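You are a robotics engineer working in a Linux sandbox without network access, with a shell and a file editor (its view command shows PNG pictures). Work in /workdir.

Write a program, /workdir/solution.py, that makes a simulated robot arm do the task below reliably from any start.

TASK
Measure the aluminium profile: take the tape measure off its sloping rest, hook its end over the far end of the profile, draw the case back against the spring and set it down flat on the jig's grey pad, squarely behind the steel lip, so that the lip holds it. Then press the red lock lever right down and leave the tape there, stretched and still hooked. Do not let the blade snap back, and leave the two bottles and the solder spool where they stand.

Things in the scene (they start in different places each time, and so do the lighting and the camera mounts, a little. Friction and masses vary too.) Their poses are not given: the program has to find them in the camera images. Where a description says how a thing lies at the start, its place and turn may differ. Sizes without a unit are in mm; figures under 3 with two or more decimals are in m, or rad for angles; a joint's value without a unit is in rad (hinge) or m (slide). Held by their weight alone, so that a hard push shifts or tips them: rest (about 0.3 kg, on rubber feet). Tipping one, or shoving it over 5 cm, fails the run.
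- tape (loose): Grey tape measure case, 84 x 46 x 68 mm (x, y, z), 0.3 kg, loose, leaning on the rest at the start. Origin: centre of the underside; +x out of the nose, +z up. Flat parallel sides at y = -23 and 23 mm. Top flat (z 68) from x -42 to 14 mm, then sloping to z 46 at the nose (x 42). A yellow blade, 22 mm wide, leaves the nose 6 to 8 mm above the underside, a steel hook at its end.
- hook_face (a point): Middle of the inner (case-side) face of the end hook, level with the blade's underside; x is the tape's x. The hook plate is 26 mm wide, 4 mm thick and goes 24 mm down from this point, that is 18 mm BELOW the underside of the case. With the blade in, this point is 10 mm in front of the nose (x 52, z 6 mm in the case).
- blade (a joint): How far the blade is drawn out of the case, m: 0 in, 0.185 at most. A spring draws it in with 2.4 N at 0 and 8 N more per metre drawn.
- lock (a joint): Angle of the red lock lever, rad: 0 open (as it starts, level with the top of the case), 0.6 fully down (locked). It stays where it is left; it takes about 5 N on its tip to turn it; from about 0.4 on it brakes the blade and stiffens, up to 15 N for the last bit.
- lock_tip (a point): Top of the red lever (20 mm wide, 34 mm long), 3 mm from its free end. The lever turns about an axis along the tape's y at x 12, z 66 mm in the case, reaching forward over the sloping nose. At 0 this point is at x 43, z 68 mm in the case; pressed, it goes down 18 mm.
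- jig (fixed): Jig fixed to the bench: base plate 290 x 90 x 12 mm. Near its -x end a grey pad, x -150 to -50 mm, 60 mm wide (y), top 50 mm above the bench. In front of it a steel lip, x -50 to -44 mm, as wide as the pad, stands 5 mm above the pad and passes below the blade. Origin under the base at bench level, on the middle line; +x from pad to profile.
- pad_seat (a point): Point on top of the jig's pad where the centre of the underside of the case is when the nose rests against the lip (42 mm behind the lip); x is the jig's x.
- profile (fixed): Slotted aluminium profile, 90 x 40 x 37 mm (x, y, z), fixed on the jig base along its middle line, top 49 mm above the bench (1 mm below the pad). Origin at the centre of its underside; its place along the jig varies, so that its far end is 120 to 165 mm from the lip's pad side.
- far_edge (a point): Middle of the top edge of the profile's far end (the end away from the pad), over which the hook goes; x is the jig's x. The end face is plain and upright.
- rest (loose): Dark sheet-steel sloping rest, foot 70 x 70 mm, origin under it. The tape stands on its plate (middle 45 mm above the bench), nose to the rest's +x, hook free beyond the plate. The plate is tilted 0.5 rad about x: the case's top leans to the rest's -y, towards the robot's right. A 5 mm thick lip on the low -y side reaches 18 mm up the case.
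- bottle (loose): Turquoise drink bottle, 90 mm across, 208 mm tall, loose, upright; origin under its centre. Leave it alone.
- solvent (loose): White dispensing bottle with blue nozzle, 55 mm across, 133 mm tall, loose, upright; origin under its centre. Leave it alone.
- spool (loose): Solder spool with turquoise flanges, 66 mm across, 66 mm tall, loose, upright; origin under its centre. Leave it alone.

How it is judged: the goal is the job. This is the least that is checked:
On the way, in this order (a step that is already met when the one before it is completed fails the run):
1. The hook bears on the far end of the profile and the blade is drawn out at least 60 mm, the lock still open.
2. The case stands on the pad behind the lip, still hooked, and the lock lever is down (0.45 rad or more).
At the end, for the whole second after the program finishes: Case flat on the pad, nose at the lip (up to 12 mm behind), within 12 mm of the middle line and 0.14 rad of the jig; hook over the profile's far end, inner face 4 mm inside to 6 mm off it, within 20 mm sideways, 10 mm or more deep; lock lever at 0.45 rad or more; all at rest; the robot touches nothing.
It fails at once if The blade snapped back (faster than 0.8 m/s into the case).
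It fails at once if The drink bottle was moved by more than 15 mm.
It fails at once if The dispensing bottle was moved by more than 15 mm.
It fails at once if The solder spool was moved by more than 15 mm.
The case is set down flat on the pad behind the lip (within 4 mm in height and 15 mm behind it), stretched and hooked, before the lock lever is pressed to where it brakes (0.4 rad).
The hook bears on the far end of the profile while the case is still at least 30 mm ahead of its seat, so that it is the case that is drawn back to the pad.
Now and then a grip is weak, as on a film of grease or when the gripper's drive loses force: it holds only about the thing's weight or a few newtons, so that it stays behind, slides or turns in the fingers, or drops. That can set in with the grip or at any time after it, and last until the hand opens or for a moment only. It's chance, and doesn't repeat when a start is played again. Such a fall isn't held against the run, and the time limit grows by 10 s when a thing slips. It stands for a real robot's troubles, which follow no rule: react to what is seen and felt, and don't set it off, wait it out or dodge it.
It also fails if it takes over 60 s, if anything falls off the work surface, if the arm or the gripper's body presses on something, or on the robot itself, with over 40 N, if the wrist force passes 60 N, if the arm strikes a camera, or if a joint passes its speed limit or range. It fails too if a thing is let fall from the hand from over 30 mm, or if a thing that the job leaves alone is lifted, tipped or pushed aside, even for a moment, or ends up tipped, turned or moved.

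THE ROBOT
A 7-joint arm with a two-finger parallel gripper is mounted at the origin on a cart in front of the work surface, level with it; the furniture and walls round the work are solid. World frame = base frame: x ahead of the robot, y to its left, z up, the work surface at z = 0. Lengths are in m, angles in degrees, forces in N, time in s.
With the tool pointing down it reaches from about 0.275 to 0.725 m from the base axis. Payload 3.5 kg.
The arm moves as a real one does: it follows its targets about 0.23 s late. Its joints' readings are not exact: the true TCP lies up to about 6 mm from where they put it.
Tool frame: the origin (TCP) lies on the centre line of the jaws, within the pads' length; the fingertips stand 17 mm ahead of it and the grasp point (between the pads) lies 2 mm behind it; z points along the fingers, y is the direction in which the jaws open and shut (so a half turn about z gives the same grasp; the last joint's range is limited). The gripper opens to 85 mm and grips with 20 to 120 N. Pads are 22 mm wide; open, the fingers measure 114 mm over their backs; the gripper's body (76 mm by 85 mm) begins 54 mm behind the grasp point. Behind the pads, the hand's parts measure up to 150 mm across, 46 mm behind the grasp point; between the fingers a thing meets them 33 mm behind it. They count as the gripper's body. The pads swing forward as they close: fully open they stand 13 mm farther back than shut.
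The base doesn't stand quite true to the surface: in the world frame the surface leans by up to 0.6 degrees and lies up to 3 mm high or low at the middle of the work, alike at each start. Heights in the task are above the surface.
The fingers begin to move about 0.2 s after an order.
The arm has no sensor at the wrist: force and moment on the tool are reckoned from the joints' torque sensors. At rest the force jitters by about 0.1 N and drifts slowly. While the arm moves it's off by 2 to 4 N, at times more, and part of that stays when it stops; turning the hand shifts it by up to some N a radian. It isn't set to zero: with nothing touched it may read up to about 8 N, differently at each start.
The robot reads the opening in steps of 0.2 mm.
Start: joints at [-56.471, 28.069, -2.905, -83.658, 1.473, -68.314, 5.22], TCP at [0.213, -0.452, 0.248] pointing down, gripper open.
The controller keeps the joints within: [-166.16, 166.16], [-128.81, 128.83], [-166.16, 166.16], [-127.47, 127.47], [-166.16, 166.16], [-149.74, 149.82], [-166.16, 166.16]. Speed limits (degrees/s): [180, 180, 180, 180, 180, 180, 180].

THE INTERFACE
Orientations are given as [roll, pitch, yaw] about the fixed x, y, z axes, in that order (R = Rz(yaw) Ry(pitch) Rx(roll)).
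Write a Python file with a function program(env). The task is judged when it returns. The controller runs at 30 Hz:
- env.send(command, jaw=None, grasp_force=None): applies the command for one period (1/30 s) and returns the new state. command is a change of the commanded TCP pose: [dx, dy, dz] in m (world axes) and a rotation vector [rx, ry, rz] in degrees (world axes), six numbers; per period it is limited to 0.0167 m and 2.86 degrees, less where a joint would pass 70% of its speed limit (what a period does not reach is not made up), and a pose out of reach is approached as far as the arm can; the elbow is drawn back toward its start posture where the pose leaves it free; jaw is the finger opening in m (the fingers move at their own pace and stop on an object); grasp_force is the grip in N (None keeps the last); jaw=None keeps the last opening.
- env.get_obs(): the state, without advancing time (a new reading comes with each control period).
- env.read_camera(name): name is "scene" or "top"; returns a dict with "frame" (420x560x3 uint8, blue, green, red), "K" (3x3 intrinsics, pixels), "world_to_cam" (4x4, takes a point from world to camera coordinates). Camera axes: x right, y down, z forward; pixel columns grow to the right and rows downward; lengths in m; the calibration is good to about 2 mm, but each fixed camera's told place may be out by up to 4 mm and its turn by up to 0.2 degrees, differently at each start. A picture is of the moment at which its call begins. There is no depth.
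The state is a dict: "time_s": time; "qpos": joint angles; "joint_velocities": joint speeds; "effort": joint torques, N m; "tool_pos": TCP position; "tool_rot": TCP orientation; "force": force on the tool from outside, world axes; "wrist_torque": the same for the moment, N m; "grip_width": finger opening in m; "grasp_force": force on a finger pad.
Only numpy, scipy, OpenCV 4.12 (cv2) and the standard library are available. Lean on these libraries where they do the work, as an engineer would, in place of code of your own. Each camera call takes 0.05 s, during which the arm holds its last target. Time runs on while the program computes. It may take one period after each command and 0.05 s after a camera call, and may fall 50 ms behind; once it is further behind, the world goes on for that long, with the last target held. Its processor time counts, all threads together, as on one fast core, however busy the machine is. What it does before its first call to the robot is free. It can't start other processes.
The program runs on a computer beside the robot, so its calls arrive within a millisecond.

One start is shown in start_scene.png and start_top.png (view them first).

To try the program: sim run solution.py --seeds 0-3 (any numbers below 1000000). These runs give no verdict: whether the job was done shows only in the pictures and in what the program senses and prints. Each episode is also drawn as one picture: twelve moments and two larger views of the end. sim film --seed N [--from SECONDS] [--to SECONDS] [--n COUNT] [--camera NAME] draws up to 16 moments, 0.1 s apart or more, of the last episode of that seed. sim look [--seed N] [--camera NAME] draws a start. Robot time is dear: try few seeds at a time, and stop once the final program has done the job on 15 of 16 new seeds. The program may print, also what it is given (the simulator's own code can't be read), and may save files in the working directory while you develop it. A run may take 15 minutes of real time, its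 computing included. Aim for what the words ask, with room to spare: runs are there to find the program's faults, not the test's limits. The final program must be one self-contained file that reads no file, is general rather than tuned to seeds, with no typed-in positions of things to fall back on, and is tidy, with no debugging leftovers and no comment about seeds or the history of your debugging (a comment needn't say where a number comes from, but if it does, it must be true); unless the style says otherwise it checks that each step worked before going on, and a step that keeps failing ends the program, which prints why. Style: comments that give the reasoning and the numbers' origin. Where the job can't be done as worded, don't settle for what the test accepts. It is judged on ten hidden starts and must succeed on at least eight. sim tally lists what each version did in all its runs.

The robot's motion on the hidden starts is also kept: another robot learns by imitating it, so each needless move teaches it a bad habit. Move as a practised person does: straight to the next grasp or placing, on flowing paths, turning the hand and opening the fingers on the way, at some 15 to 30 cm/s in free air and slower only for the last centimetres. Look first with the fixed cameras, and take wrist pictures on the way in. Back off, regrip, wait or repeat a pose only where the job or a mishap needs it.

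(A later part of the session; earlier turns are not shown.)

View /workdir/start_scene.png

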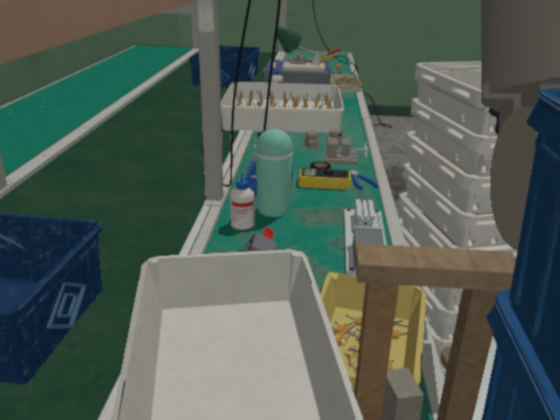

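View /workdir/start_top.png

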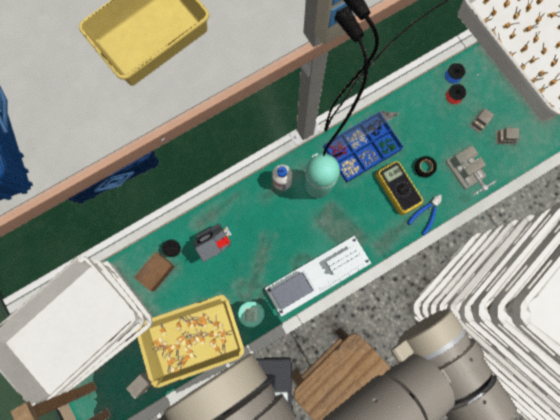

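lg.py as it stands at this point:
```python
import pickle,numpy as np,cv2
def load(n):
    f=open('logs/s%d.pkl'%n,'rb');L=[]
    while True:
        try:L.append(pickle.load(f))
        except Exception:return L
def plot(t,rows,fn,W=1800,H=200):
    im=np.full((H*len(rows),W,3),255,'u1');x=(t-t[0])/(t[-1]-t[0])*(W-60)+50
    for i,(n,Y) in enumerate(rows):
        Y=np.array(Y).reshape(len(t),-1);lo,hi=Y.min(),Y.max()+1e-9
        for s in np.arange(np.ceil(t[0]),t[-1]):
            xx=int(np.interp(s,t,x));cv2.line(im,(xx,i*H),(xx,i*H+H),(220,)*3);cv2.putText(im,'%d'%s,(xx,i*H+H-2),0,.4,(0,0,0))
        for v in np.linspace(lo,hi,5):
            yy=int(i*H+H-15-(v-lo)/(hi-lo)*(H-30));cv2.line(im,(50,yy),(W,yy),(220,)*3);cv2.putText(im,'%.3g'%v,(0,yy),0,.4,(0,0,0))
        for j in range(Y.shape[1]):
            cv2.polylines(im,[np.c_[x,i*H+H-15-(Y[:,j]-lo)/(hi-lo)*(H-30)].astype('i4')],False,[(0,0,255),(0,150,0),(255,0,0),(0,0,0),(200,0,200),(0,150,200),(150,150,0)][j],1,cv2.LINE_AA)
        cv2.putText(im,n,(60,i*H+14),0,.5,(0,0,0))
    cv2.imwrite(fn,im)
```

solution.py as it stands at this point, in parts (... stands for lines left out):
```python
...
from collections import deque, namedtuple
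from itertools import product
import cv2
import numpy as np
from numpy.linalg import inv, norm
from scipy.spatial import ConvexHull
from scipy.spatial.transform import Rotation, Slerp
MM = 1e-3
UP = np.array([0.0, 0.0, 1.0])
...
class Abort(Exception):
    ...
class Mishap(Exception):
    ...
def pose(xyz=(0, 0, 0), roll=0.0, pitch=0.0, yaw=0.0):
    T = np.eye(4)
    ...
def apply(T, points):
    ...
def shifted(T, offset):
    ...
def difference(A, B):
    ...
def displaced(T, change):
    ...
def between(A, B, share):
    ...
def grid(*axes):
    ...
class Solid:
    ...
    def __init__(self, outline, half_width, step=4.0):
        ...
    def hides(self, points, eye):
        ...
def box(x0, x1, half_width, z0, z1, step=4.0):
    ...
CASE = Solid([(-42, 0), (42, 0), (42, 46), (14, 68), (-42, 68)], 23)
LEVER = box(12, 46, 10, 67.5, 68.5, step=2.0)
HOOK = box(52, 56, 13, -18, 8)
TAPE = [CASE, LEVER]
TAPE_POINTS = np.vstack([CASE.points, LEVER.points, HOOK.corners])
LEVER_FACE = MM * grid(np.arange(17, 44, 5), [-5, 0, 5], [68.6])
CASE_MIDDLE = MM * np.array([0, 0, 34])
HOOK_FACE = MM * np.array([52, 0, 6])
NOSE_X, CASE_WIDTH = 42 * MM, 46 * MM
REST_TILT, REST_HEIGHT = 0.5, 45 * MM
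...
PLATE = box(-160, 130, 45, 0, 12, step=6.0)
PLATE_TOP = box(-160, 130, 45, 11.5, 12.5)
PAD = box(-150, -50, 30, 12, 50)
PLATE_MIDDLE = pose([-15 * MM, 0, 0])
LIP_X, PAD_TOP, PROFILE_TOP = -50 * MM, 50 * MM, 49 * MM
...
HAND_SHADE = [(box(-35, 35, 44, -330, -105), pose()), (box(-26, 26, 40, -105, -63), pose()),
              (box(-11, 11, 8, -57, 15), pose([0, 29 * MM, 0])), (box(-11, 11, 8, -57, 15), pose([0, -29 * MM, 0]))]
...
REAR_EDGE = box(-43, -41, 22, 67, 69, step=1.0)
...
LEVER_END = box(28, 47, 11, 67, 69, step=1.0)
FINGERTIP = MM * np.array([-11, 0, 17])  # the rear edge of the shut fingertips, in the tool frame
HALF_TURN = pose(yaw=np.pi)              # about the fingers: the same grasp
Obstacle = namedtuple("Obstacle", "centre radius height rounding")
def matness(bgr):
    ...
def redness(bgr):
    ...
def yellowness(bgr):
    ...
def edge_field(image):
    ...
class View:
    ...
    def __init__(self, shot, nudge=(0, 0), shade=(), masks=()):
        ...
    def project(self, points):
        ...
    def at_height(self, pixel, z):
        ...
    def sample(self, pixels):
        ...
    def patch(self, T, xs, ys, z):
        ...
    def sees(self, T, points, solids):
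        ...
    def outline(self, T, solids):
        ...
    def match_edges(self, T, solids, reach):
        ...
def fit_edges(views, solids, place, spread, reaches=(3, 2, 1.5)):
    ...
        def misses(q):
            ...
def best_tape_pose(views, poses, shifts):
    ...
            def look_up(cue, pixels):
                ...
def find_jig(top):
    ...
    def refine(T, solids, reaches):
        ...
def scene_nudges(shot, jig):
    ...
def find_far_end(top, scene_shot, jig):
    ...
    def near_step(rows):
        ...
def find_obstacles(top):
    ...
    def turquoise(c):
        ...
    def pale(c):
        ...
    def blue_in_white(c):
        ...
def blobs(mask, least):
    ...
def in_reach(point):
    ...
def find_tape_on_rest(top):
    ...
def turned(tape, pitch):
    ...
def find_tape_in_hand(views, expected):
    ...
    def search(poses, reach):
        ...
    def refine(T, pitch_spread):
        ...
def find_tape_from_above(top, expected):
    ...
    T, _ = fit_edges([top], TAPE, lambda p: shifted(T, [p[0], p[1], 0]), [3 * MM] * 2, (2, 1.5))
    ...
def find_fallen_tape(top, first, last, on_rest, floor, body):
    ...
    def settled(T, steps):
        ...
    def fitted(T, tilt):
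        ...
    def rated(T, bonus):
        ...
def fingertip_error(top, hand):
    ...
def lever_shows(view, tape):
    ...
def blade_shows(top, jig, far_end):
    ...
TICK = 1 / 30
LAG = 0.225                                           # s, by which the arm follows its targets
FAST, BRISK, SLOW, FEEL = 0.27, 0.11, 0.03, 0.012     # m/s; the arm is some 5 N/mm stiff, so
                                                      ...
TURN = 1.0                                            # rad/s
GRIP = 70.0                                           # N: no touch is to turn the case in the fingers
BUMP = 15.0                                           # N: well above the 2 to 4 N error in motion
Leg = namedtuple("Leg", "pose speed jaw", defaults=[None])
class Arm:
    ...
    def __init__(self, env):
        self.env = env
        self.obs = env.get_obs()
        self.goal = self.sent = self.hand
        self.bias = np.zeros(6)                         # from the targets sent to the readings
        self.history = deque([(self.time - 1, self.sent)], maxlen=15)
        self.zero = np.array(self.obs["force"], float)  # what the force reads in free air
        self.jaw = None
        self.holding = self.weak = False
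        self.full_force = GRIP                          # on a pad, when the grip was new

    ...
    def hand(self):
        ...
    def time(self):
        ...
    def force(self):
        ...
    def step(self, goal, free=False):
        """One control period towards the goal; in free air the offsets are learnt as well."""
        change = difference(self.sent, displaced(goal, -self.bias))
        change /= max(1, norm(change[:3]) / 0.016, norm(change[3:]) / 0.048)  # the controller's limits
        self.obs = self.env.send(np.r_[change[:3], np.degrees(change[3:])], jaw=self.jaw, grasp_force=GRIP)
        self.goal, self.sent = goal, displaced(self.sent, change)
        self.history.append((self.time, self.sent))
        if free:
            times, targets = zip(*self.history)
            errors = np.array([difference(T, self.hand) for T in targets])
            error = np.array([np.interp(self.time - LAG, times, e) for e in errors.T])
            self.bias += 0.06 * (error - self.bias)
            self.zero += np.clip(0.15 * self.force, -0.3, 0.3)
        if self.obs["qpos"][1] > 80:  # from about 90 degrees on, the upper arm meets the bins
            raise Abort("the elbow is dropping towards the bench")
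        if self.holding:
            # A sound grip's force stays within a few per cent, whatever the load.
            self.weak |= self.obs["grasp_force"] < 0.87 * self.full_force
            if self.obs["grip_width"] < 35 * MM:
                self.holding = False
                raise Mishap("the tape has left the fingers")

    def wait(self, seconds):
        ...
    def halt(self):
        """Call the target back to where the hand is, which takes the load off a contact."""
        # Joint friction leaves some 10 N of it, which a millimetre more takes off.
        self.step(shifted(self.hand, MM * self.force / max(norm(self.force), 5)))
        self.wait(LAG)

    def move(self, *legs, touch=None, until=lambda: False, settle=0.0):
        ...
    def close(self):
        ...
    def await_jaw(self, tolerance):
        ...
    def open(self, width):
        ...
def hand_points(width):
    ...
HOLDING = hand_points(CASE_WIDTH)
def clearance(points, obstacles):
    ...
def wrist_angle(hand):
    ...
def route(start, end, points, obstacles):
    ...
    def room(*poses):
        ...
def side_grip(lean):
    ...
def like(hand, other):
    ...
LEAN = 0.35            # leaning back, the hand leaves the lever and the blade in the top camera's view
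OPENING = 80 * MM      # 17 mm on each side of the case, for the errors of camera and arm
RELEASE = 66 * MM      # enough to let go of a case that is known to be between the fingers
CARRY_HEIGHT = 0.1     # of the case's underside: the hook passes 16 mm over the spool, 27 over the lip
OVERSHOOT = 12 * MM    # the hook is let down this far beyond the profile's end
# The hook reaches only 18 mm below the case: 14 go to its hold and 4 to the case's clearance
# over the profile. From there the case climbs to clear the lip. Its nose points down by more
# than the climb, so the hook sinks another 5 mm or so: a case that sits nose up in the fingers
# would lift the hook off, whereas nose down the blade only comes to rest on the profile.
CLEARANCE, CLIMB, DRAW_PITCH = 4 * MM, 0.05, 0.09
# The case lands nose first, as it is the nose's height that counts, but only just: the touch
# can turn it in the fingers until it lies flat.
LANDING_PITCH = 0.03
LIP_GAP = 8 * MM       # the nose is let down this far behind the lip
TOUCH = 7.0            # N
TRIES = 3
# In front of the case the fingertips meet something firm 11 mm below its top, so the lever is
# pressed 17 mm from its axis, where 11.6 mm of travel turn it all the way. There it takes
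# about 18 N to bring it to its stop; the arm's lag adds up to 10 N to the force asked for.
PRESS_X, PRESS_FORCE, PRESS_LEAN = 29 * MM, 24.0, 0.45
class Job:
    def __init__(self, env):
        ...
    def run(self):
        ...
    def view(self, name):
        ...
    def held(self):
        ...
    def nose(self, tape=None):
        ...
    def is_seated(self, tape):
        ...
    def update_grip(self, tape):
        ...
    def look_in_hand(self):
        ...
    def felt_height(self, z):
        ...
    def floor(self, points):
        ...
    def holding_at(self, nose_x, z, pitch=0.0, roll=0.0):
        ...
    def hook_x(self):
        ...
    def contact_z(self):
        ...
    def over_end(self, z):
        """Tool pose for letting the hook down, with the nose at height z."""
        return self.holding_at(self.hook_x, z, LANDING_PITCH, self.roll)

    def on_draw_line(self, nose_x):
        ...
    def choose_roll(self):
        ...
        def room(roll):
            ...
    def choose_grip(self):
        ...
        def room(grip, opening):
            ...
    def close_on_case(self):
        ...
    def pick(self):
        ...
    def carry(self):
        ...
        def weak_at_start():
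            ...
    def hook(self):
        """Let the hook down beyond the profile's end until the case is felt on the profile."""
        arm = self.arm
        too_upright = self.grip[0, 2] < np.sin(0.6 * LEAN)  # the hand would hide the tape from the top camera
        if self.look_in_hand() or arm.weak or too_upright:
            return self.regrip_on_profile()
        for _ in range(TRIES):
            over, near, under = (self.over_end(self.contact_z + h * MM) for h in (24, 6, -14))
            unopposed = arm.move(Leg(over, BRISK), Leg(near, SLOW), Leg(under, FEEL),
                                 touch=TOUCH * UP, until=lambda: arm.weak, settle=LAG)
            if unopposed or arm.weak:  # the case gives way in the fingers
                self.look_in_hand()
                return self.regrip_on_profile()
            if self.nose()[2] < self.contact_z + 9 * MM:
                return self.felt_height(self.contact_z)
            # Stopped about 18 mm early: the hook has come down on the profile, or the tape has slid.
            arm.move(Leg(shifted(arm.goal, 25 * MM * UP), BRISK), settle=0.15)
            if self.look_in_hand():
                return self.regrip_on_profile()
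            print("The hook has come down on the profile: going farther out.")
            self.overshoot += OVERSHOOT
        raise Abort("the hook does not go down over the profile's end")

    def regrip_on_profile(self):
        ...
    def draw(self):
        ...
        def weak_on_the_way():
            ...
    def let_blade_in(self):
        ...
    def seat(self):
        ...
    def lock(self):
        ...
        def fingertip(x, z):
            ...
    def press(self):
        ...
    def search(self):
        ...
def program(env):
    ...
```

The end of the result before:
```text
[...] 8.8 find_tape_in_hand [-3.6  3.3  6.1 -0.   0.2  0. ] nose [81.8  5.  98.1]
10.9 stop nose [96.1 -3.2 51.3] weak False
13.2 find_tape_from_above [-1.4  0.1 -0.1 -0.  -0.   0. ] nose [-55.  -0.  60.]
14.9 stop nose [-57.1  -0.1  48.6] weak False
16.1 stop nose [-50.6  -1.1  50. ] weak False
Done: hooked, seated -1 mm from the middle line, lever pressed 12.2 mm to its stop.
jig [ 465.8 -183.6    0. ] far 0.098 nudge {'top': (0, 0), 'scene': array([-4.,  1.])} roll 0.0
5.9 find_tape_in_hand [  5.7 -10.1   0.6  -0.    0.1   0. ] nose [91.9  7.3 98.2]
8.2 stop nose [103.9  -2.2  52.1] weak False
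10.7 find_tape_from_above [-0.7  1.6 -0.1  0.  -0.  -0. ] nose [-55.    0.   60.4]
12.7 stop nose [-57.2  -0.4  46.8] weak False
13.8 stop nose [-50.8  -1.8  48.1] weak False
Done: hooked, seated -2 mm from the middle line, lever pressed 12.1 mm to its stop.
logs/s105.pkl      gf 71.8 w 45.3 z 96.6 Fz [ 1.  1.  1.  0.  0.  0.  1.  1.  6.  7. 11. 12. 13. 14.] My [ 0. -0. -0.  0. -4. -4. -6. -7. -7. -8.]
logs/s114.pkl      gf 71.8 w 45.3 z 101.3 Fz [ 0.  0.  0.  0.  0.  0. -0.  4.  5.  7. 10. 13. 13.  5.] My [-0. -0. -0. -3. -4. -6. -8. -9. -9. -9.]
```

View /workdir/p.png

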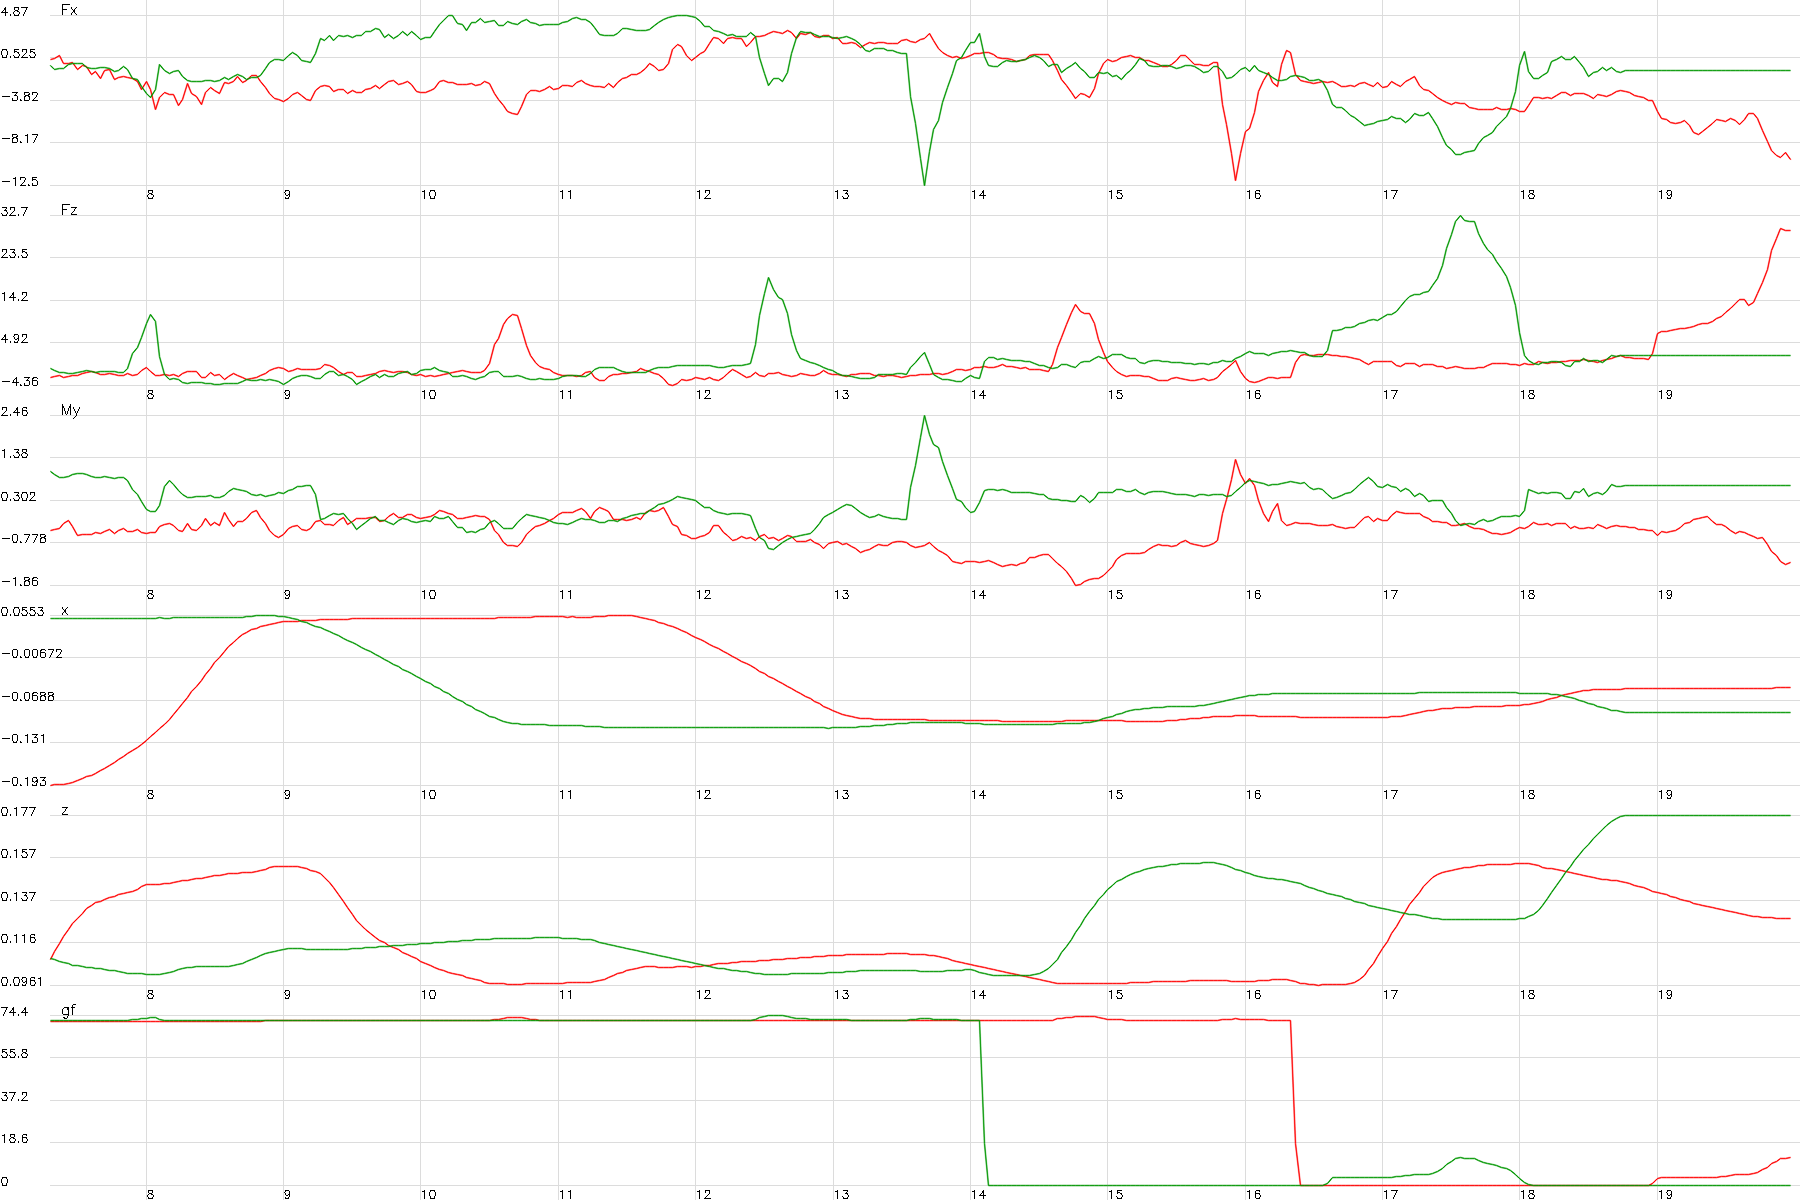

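```bash
cd /workdir && python3 - <<'E'
from lg import *
import glob,shutil
np.set_printoptions(suppress=True,linewidth=250,precision=0)
for f in sorted(glob.glob('arch/*/s*.pkl'),key=lambda f:int(f.split('/')[1])):
    shutil.copy(f,'logs/s9999.pkl'); L=[l[1] for l in load(9999) if l[0]=='cmd']
    g=lambda k:np.array([o[k] for o in L]); gf=g('grasp_force');t=g('time_s')
    if gf.max()<40: continue
    k=np.argmax(gf>40); s=gf[k:k+40]
    if s.min()<.87*s[2]:
        print(f,'\n gf',s[::2],'\n dz',((g('tool_pos')[k:k+40,2]-g('tool_pos')[k,2])*1e4)[::2],'\n w',g('grip_width')[k:k+40:2]*1e4,'\n Fz',g('force')[k:k+40:2,2]-g('force')[k-8,2])
E
```

```text
arch/0/s2.pkl 
 gf [56. 57. 57. 56. 19. 17. 17. 16. 15. 15. 15. 15. 15. 15. 15. 15.  0.  0.  0.  0.] 
 dz [ 0. -0. -0. -1. -1.  1.  2. -1. -4. -6. -7. -7. -6. -6. -6. -6. -7. -7. -8. -8.] 
 w [455. 455. 455. 455. 458. 458. 458. 458. 458. 458. 458. 458. 458. 458. 458. 458. 541. 637. 729. 740.] 
 Fz [ 2.  6.  7.  5.  2. -0.  1.  8. 10. 11. 10.  9.  4.  4.  3.  3.  0.  1.  1.  1.]
arch/2/s6.pkl 
 gf [61. 62. 62. 45. 23. 22. 21. 21. 21. 21. 21. 21. 21. 21. 21. 21. 21. 21. 21. 21.] 
 dz [ 0. -1. -1. -1. -3.  0.  1. -1. -3. -5. -5. -5. -5. -4. -0.  8. 12. 12. 14. 15.] 
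 w [455. 455. 455. 456. 458. 458. 458. 458. 458. 458. 458. 458. 458. 458. 458. 458. 458. 458. 458. 458.] 
 Fz [-3.  2. -0. -2. -1. -1. -0.  1.  1.  1.  0. -2. -3. -3. -4. -4. -4. -4. -4. -3.]
arch/4/s15.pkl 
 gf [59. 59. 60. 60. 60. 59. 59. 59. 59. 59. 59. 59. 59. 59. 59. 59. 59. 59.  0. 65.] 
 dz [  0.   0.   0.   0.   0.   2.   7.  26.  75. 143. 217. 289. 350. 394. 429. 453. 469. 485. 511. 523.] 
 w [455. 455. 455. 455. 455. 455. 455. 455. 455. 455. 455. 455. 455. 455. 455. 455. 455. 455. 480. 455.] 
 Fz [-2.  4.  5.  5.  1.  0. -2. -6. -6. -6. -6. -5. -4. -4. -3. -5. -5. -6. -1. -4.]
arch/4/s12.pkl 
 gf [59. 59. 60. 60. 60. 60. 59. 59. 59. 59. 59. 59. 59. 59. 59.  0.  0.  0.  0.  0.] 
 dz [  0.  -0.  -0.  -0.  -0.  -0.   4.  29.  80. 141. 208. 276. 337. 381. 423. 450. 468. 480. 496. 512.] 
 w [455. 455. 455. 455. 455. 455. 455. 455. 455. 455. 455. 455. 455. 455. 455. 490. 558. 559. 559. 559.] 
 Fz [-2.  3.  5.  6.  5.  1. -5. -6. -6. -6. -6. -5. -4. -4. -4.  1.  0.  0.  1. -1.]
arch/4/s13.pkl 
 gf [61. 61. 61. 61. 56. 37. 36. 35. 35. 35. 35. 35. 35. 35. 35. 35. 35. 35. 35. 35.] 
 dz [ 0. -0. -0. -0. -0.  0.  2.  3.  4.  6.  6.  5.  3.  3.  5.  6.  7.  8.  8.  9.] 
 w [455. 455. 455. 455. 455. 456. 456. 456. 456. 456. 456. 456. 456. 456. 456. 456. 456. 456. 456. 456.] 
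 Fz [-4.  2.  1.  1. -0. -0. -2. -1. -3. -4. -2. -2. -3. -4. -5. -5. -4. -4. -5. -4.]
arch/4/s18.pkl 
 gf [59. 60. 60. 60. 60. 60.  0.  1.  1.  1.  0.  0.  0.  2. 61. 62. 62. 62. 61. 62.] 
 dz [ 0.  0.  0.  0.  0.  1.  5. 24. 63. 54. 38. 22. 11.  6.  7.  7.  7.  8.  9.  9.] 
 w [455. 455. 455. 455. 455. 455. 490. 558. 559. 559. 559. 559. 559. 525. 455. 455. 455. 455. 455. 455.] 
 Fz [ 1.  7.  6.  6.  2.  0. -0. -4. -1. -3.  0. -0. -0. -2. -4. -1. -1. -2. -3. -4.]
arch/5/s0.pkl 
 gf [60. 61. 61. 61. 61. 61. 61. 61. 61. 61. 61. 61. 61. 61. 61. 61. 61. 61. 61.  1.] 
 dz [  0.  -0.  -0.  -0.  -0.  -0.   1.  19.  70. 142. 217. 289. 350. 396. 432. 458. 476. 492. 508. 520.] 
 w [455. 455. 455. 455. 455. 455. 455. 455. 455. 455. 455. 455. 455. 455. 455. 455. 455. 455. 455. 490.] 
 Fz [ 1.  5.  7.  8.  7.  8. -4. -6. -7. -6. -6. -7. -5. -5. -4. -3. -5. -4. -5. -3.]
arch/15/s114.pkl 
 gf [73. 73. 73. 73. 24. 14. 12.  9.  9. 13. 14. 14. 14. 14. 14. 14. 14. 14. 14. 14.] 
 dz [  0.   0.   0.  -1.  -4.  -7.  -7.  -7.  -7. -11. -13. -14. -13. -13.  -9.   2.  12.  14.  10.   7.] 
 w [453. 453. 453. 453. 458. 460. 460. 460. 460. 458. 458. 458. 458. 458. 458. 458. 458. 458. 458. 458.] 
 Fz [13. 10. 13. 11.  6.  2.  2. -1. -1. -0. -0. -0. -2. -2. -2. -2. -2. -1.  0.  1.]
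arch/16/s105.pkl 
 gf [72. 72. 72. 72. 72. 72. 54. 52. 51. 51. 51. 51. 51. 51. 51. 51. 50. 50. 50. 50.] 
 dz [ 0.  4.  7.  8.  9. 11. 19. 44. 76. 69. 56. 38. 33. 27. 25. 24. 23. 23. 23. 24.] 
 w [453. 453. 453. 453. 453. 453. 455. 455. 455. 455. 455. 455. 455. 455. 455. 455. 455. 455. 455. 455.] 
 Fz [-3. -2. -2. -2. -3. -4. -4. -4. -3. -3. -1.  3.  5.  5.  4.  1.  1. -0. -2. -2.]
arch/18/s105.pkl 
 gf [72. 72. 72. 72. 22. 12. 11. 11. 11. 11. 11. 11. 11. 11. 11. 11. 11. 11. 11. 11.] 
 dz [ 0.  4.  7.  8.  8. 11. 18. 19. 22. 21. 17. 13. 10. 10. 10. 13. 21. 23. 23. 25.] 
 w [453. 453. 453. 453. 458. 458. 458. 458. 458. 458. 458. 458. 458. 458. 458. 458. 458. 458. 458. 458.] 
 Fz [-3. -3. -3. -3. -4. -4. -3. -4. -3. -1. -1. -1. -2. -3. -3. -3. -2. -1. -2. -2.]
arch/19/s105.pkl 
 gf [71. 72. 72. 72. 25. 16. 15. 15. 15. 15. 15. 15. 15. 15. 15. 15. 15. 15. 15. 15.] 
 dz [ 0.  1.  1.  0. -1. -2.  1. -1. -4. -7. -8. -9. -8. -7. -6.  2. 10. 11. 11. 12.] 
 w [453. 453. 453. 453. 458. 458. 458. 458. 458. 458. 458. 458. 458. 458. 458. 458. 458. 458. 458. 458.] 
 Fz [-2.  2.  4.  3. -1. -1. -1.  0. -0. -0. -1. -2. -2. -2. -2. -2. -1. -0. -1. -1.]
```

```bash
cd /workdir && python3 - <<'E'
from lg import *
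import glob,shutil
import solution as S
out=[]
for f in sorted(glob.glob('arch/*/s*.pkl'),key=lambda f:int(f.split('/')[1])):
    shutil.copy(f,'logs/s9999.pkl'); A=load(9999); k0=[i for i,l in enumerate(A) if l[0]=='scene']
    if len(k0)<2: continue
    L=[l[1] for l in A[k0[1]:] if l[0]=='cmd'][:130]; C=np.array([l[2][0] for l in A[k0[1]:] if l[0]=='cmd'][:130])
    if len(L)<60: continue
    g=lambda k:np.array([o[k] for o in L]); F=g('force')[:,2]; z=g('tool_pos')[:,2]
    ks=np.flatnonzero(C[15:,2]>1e-3)
    if not len(ks): continue
    k=ks[0]+15; tr=np.c_[z,F][k-12:k]
    free=np.flatnonzero(tr[:,1]<tr[0,1]+2)[-1]
    out.append((round((tr[min(free+1,11),0]-tr[-1,0])*1e3,2),f,np.round(tr[:,1]-tr[0,1]).astype(int).tolist()))
for o in sorted(out): print(*o)
E
```

```text
0.0 arch/0/s7.pkl [0, 0, 1, 1, 1, 1, 0, 1, 1, 1, 1, 8]
0.0 arch/10/s103.pkl [0, 1, 0, 1, 1, 2, 1, 1, 1, 1, 2, 8]
0.0 arch/14/s42.pkl [0, 0, 0, 0, 0, -1, -1, 0, -1, -1, -1, 9]
0.0 arch/17/s47.pkl [0, 0, 0, 0, 0, 1, 1, 1, 1, 1, 1, 6]
0.0 arch/3/s11.pkl [0, 0, 0, 1, 1, 0, 1, -1, -1, -1, 0, 2]
0.0 arch/5/s14.pkl [0, 0, 0, 0, -1, -1, -1, -1, -1, 0, 0, -1]
0.07 arch/1/s6.pkl [0, 0, 0, 1, 1, 1, 1, 1, 1, 1, 6, 7]
0.11 arch/5/s17.pkl [0, 0, 0, 0, -1, 1, -1, -2, 1, 0, 3, 23]
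0.15 arch/18/s9.pkl [0, 0, 0, 0, 0, 0, 0, 0, 1, 4, 5, 7]
0.15 arch/19/s114.pkl [0, 0, 0, 0, 0, 0, 0, 0, -1, 4, 5, 7]
0.18 arch/0/s6.pkl [0, 0, 0, 0, 0, 0, 0, 0, 0, 4, 5, 8]
0.18 arch/13/s115.pkl [0, 0, 0, 0, 0, 0, 0, 0, 0, 4, 4, 7]
0.18 arch/3/s10.pkl [0, 0, -1, -1, -1, -1, -1, -1, 5, 4, 5, 7]
0.19 arch/12/s105.pkl [0, 0, 0, 0, 0, 0, 1, 0, 0, 5, 6, 8]
0.19 arch/19/s105.pkl [0, 0, 0, 0, 0, 0, 0, 0, 1, 6, 7, 10]
0.19 arch/2/s6.pkl [0, 0, 0, 0, 0, 0, 0, 0, 0, 5, 6, 9]
0.19 arch/4/s13.pkl [0, -1, -1, -1, -1, -1, -1, -1, -1, 4, 4, 7]
0.2 arch/9/s15.pkl [0, 0, 0, 0, 0, 0, 0, 0, 1, 5, 6, 9]
0.21 arch/15/s114.pkl [0, 0, 0, 0, 1, 1, 1, 1, 1, 5, 6, 7]
0.22 arch/3/s19.pkl [0, 0, 0, 0, 0, 0, 0, 2, 3, 4, 7, 9]
0.22 arch/4/s18.pkl [0, 0, 0, 0, 0, -1, 0, 0, 0, 4, 5, 7]
0.23 arch/0/s5.pkl [0, 0, 0, 0, 0, 0, 0, 0, 4, 4, 6, 9]
0.23 arch/3/s8.pkl [0, 0, 0, 0, 0, 0, 0, 1, 3, 3, 5, 7]
0.23 arch/9/s0.pkl [0, 0, 0, 0, 0, 0, 0, 0, 4, 4, 6, 9]
0.25 arch/17/s105.pkl [0, 0, 0, 0, 0, 0, 0, 0, 1, 5, 6, 9]
0.25 arch/5/s0.pkl [0, 0, 0, 0, 0, 0, 0, 0, 4, 3, 5, 8]
0.28 arch/7/s4.pkl [0, 0, 0, -1, -1, -1, -1, -1, 0, 4, 5, 10]
0.3 arch/1/s3.pkl [0, 0, 0, 0, 0, 0, 1, 1, 6, 5, 8, 12]
0.3 arch/14/s114.pkl [0, 0, 0, 0, -1, 0, -1, -1, 3, 4, 6, 9]
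0.3 arch/14/s115.pkl [0, 0, 0, 0, 0, 0, 0, 0, 4, 4, 6, 8]
0.31 arch/13/s114.pkl [0, 0, 0, 0, 0, 0, 0, 0, 3, 5, 6, 9]
0.31 arch/7/s16.pkl [0, 0, 0, -1, -1, 0, 0, 0, 3, 5, 6, 9]
0.32 arch/0/s2.pkl [0, 0, 0, 0, 0, 0, 0, 2, 3, 5, 7, 9]
0.32 arch/0/s3.pkl [0, 0, 0, -1, -1, 0, 0, 0, 4, 5, 7, 11]
0.32 arch/14/s22.pkl [0, 0, 0, 0, 1, 1, 1, 4, 4, 5, 8, 9]
0.34 arch/5/s16.pkl [0, 0, 0, 0, 0, 0, 0, 0, 2, 5, 6, 9]
0.38 arch/4/s15.pkl [0, 0, -1, -1, -1, 0, 0, -1, 0, 3, 5, 6]
0.39 arch/17/s103.pkl [0, 0, 0, 0, 0, 1, 3, 3, 4, 6, 7, 9]
0.47 arch/0/s4.pkl [0, 0, 0, 0, 0, -1, 0, 0, 2, 6, 7, 12]
0.6 arch/18/s105.pkl [0, 0, 0, 1, 1, 1, 4, 4, 5, 5, 6, 8]
0.75 arch/18/s114.pkl [0, 0, 0, 0, 0, 0, 0, 4, 5, 5, 5, 11]
2.1 arch/16/s105.pkl [0, 0, 1, 1, 0, 0, 4, 5, 5, 6, 5, 13]
2.13 arch/15/s105.pkl [0, 0, 0, 0, 0, 0, 3, 3, 3, 4, 4, 10]
```

```bash
cd /workdir && python3 - <<'E'
s=open('solution.py').read()
s=s.replace('''        self.jaw = None
        self.holding''','''        self.recent = deque(maxlen=12)                  # (height, upward force) of the last periods
        self.give = 0.0                                 # how far the hand sank under load at the last stop
        self.jaw = None
        self.holding''')
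s=s.replace('''        self.history.append((self.time, self.sent))
''','''        self.history.append((self.time, self.sent))
        self.recent.append((self.obs["tool_pos"][2], self.obs["force"][2]))
''')
s=s.replace('''        # Joint friction leaves some 10 N''','''        heights, forces = np.array(self.recent).T
        loaded = heights[np.flatnonzero(forces < forces[0] + 2)[-1] + 1:]
        self.give = loaded[0] - loaded[-1] if len(loaded) else 0.0
        # Joint friction leaves some 10 N''')
s=s.replace('''# The case lands nose first, as it is the nose's height that counts, but only just: the touch
# can turn it in the fingers until it lies flat.
LANDING_PITCH = 0.03
''','''# The case lands nose first, as it is the nose's height that counts. On the profile that also
# shows a grip that is too slippery for the draw: it lets the case turn flat, which takes 2 mm,
# where a sound one gives less than 0.5.
HOOKING_PITCH, LANDING_PITCH, MOST_GIVE = 0.05, 0.03, 1 * MM
''')
s=s.replace("self.holding_at(self.hook_x, z, LANDING_PITCH, self.roll)","self.holding_at(self.hook_x, z, HOOKING_PITCH, self.roll)")
s=s.replace('''            if self.nose()[2] < self.contact_z + 9 * MM:
                return self.felt_height(self.contact_z)
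''','''            early = self.nose()[2] - self.contact_z
            if early < 9 * MM:
                slid = arm.give > MOST_GIVE or early < -8 * MM
                self.felt_height(self.contact_z)
                return self.regrip_on_profile() if slid else None
''')
open('solution.py','w').write(s)
E
sed -n '/    def hook(self)/,/    def draw(self)/p' solution.py; awk 'length>120' solution.py
```

```text
    def hook(self):
        """Let the hook down beyond the profile's end until the case is felt on the profile."""
        arm = self.arm
        too_upright = self.grip[0, 2] < np.sin(0.6 * LEAN)  # the hand would hide the tape from the top camera
        if self.look_in_hand() or arm.weak or too_upright:
            return self.regrip_on_profile()
        for _ in range(TRIES):
            over, near, under = (self.over_end(self.contact_z + h * MM) for h in (24, 6, -14))
            unopposed = arm.move(Leg(over, BRISK), Leg(near, SLOW), Leg(under, FEEL),
                                 touch=TOUCH * UP, until=lambda: arm.weak, settle=LAG)
            if unopposed or arm.weak:  # the case gives way in the fingers
                self.look_in_hand()
                return self.regrip_on_profile()
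            early = self.nose()[2] - self.contact_z
            if early < 9 * MM:
                slid = arm.give > MOST_GIVE or early < -8 * MM
                self.felt_height(self.contact_z)
                return self.regrip_on_profile() if slid else None
            # Stopped about 18 mm early: the hook has come down on the profile, or the tape has slid.
            arm.move(Leg(shifted(arm.goal, 25 * MM * UP), BRISK), settle=0.15)
            if self.look_in_hand():
                return self.regrip_on_profile()
            print("The hook has come down on the profile: going farther out.")
            self.overshoot += OVERSHOOT
        raise Abort("the hook does not go down over the profile's end")

    def regrip_on_profile(self):
        """Stand the case on the profile, hook beyond its end and blade in, and grip it afresh."""
        print("The grip is not as it should be: gripping the tape afresh on the profile.")
        arm = self.arm
        over, near, under = (self.holding_at(self.hook_x, PROFILE_TOP + h * MM) for h in (24, 6, -14))
        legs = [Leg(shifted(over, 15 * MM * UP), BRISK), Leg(over, BRISK), Leg(near, SLOW), Leg(under, FEEL)]
        arm.move(*[leg for leg in legs[:-1] if leg.pose[2, 3] < arm.goal[2, 3] + 5 * MM], legs[-1],
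                 touch=TOUCH * UP, settle=LAG)
        arm.open(RELEASE)
        x, y, _ = self.nose()
        self.tape = self.jig @ pose([x - NOSE_X, y, PROFILE_TOP])
        self.grip = like(shifted(side_grip(LEAN), [0, self.grip[1, 3], 0]), self.grip)
        if not arm.move(Leg(self.tape @ self.grip, 2 * SLOW), settle=0.15):
            raise Mishap("the hand met the tape")
        seen = find_tape_from_above(self.view("top"), self.tape)
        if seen is None:
            raise Mishap("the tape does not stand on the profile")
        if norm(difference(self.tape, seen)[:2]) > 3 * MM:
            arm.move(Leg(seen @ self.grip, 2 * SLOW))
        self.close_on_case()
        self.tape, self.grip = seen, inv(seen) @ arm.hand

    def draw(self):
```

```bash
cd /workdir && python3 - <<'E'
s=open('solution.py').read()
s=s.replace('''            if early < 9 * MM:
                slid = arm.give > MOST_GIVE or early < -8 * MM
                self.felt_height(self.contact_z)
                return self.regrip_on_profile() if slid else None
''','''            if early < 9 * MM:
                self.felt_height(self.contact_z)
                if arm.give > MOST_GIVE or early < -8 * MM:  # it has turned or slid in the fingers
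                    self.regrip()
                return
''')
s=s.replace('''        print("The grip is not as it should be: gripping the tape afresh on the profile.")
        arm = self.arm
        over, near''','''        arm = self.arm
        over, near''')
s=s.replace('''                 touch=TOUCH * UP, settle=LAG)
        arm.open(RELEASE)
        x, y, _ = self.nose()
''','''                 touch=TOUCH * UP, settle=LAG)
        self.regrip()

    def regrip(self):
        """Let go of the case that stands on the profile, and take it with the usual grip."""
        print("The grip is not as it should be: gripping the tape afresh on the profile.")
        arm = self.arm
        arm.open(RELEASE)
        x, y, _ = self.nose()
''')
open('solution.py','w').write(s)
E
python3 -c "import solution"; sim run solution.py --seeds 200-203; sim tally | tail -1
```

```text
seed 200: ran (20.98 s, 0.38 s of it while the program computed)
  peaks (forces smoothed over 0.04 s; joint_speed as a share of its limit): {'wrist_N': 28.44, 'joint_speed': 0.24}
  printed:
    Done: hooked, seated -1 mm from the middle line, lever pressed 12.5 mm to its stop.
seed 201: ran (20.37 s, 0.38 s of it while the program computed)
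  peaks (forces smoothed over 0.04 s; joint_speed as a share of its limit): {'wrist_N': 28.89, 'joint_speed': 0.23}
  printed:
    Done: hooked, seated -1 mm from the middle line, lever pressed 12.3 mm to its stop.
seed 202: ran (25.3 s, 0.38 s of it while the program computed)
  peaks (forces smoothed over 0.04 s; joint_speed as a share of its limit): {'wrist_N': 30.52, 'joint_speed': 0.36}
  printed:
    The grip is weak: putting the tape back to grip it afresh.
    The grip is not as it should be: gripping the tape afresh on the profile.
    Done: hooked, seated -1 mm from the middle line, lever pressed 12.6 mm to its stop.
seed 203: ran (20.04 s, 0.38 s of it while the program computed)
  peaks (forces smoothed over 0.04 s; joint_speed as a share of its limit): {'wrist_N': 27.74, 'joint_speed': 0.33}
  printed:
    Done: hooked, seated -1 mm from the middle line, lever pressed 12.0 mm to its stop.
seed 200 drawn, picture: /workdir/pics/film_129_200.png
seed 201 drawn, picture: /workdir/pics/film_129_201.png
seed 202 drawn, picture: /workdir/pics/film_129_202.png
seed 203 drawn, picture: /workdir/pics/film_129_203.png
4 run
version 29, solution.py as it stands: 4 runs, on seeds 200-203; peak wrist force 30 N, highest fall 0 mm, largest shift of a thing to be left alone 2 mm
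```

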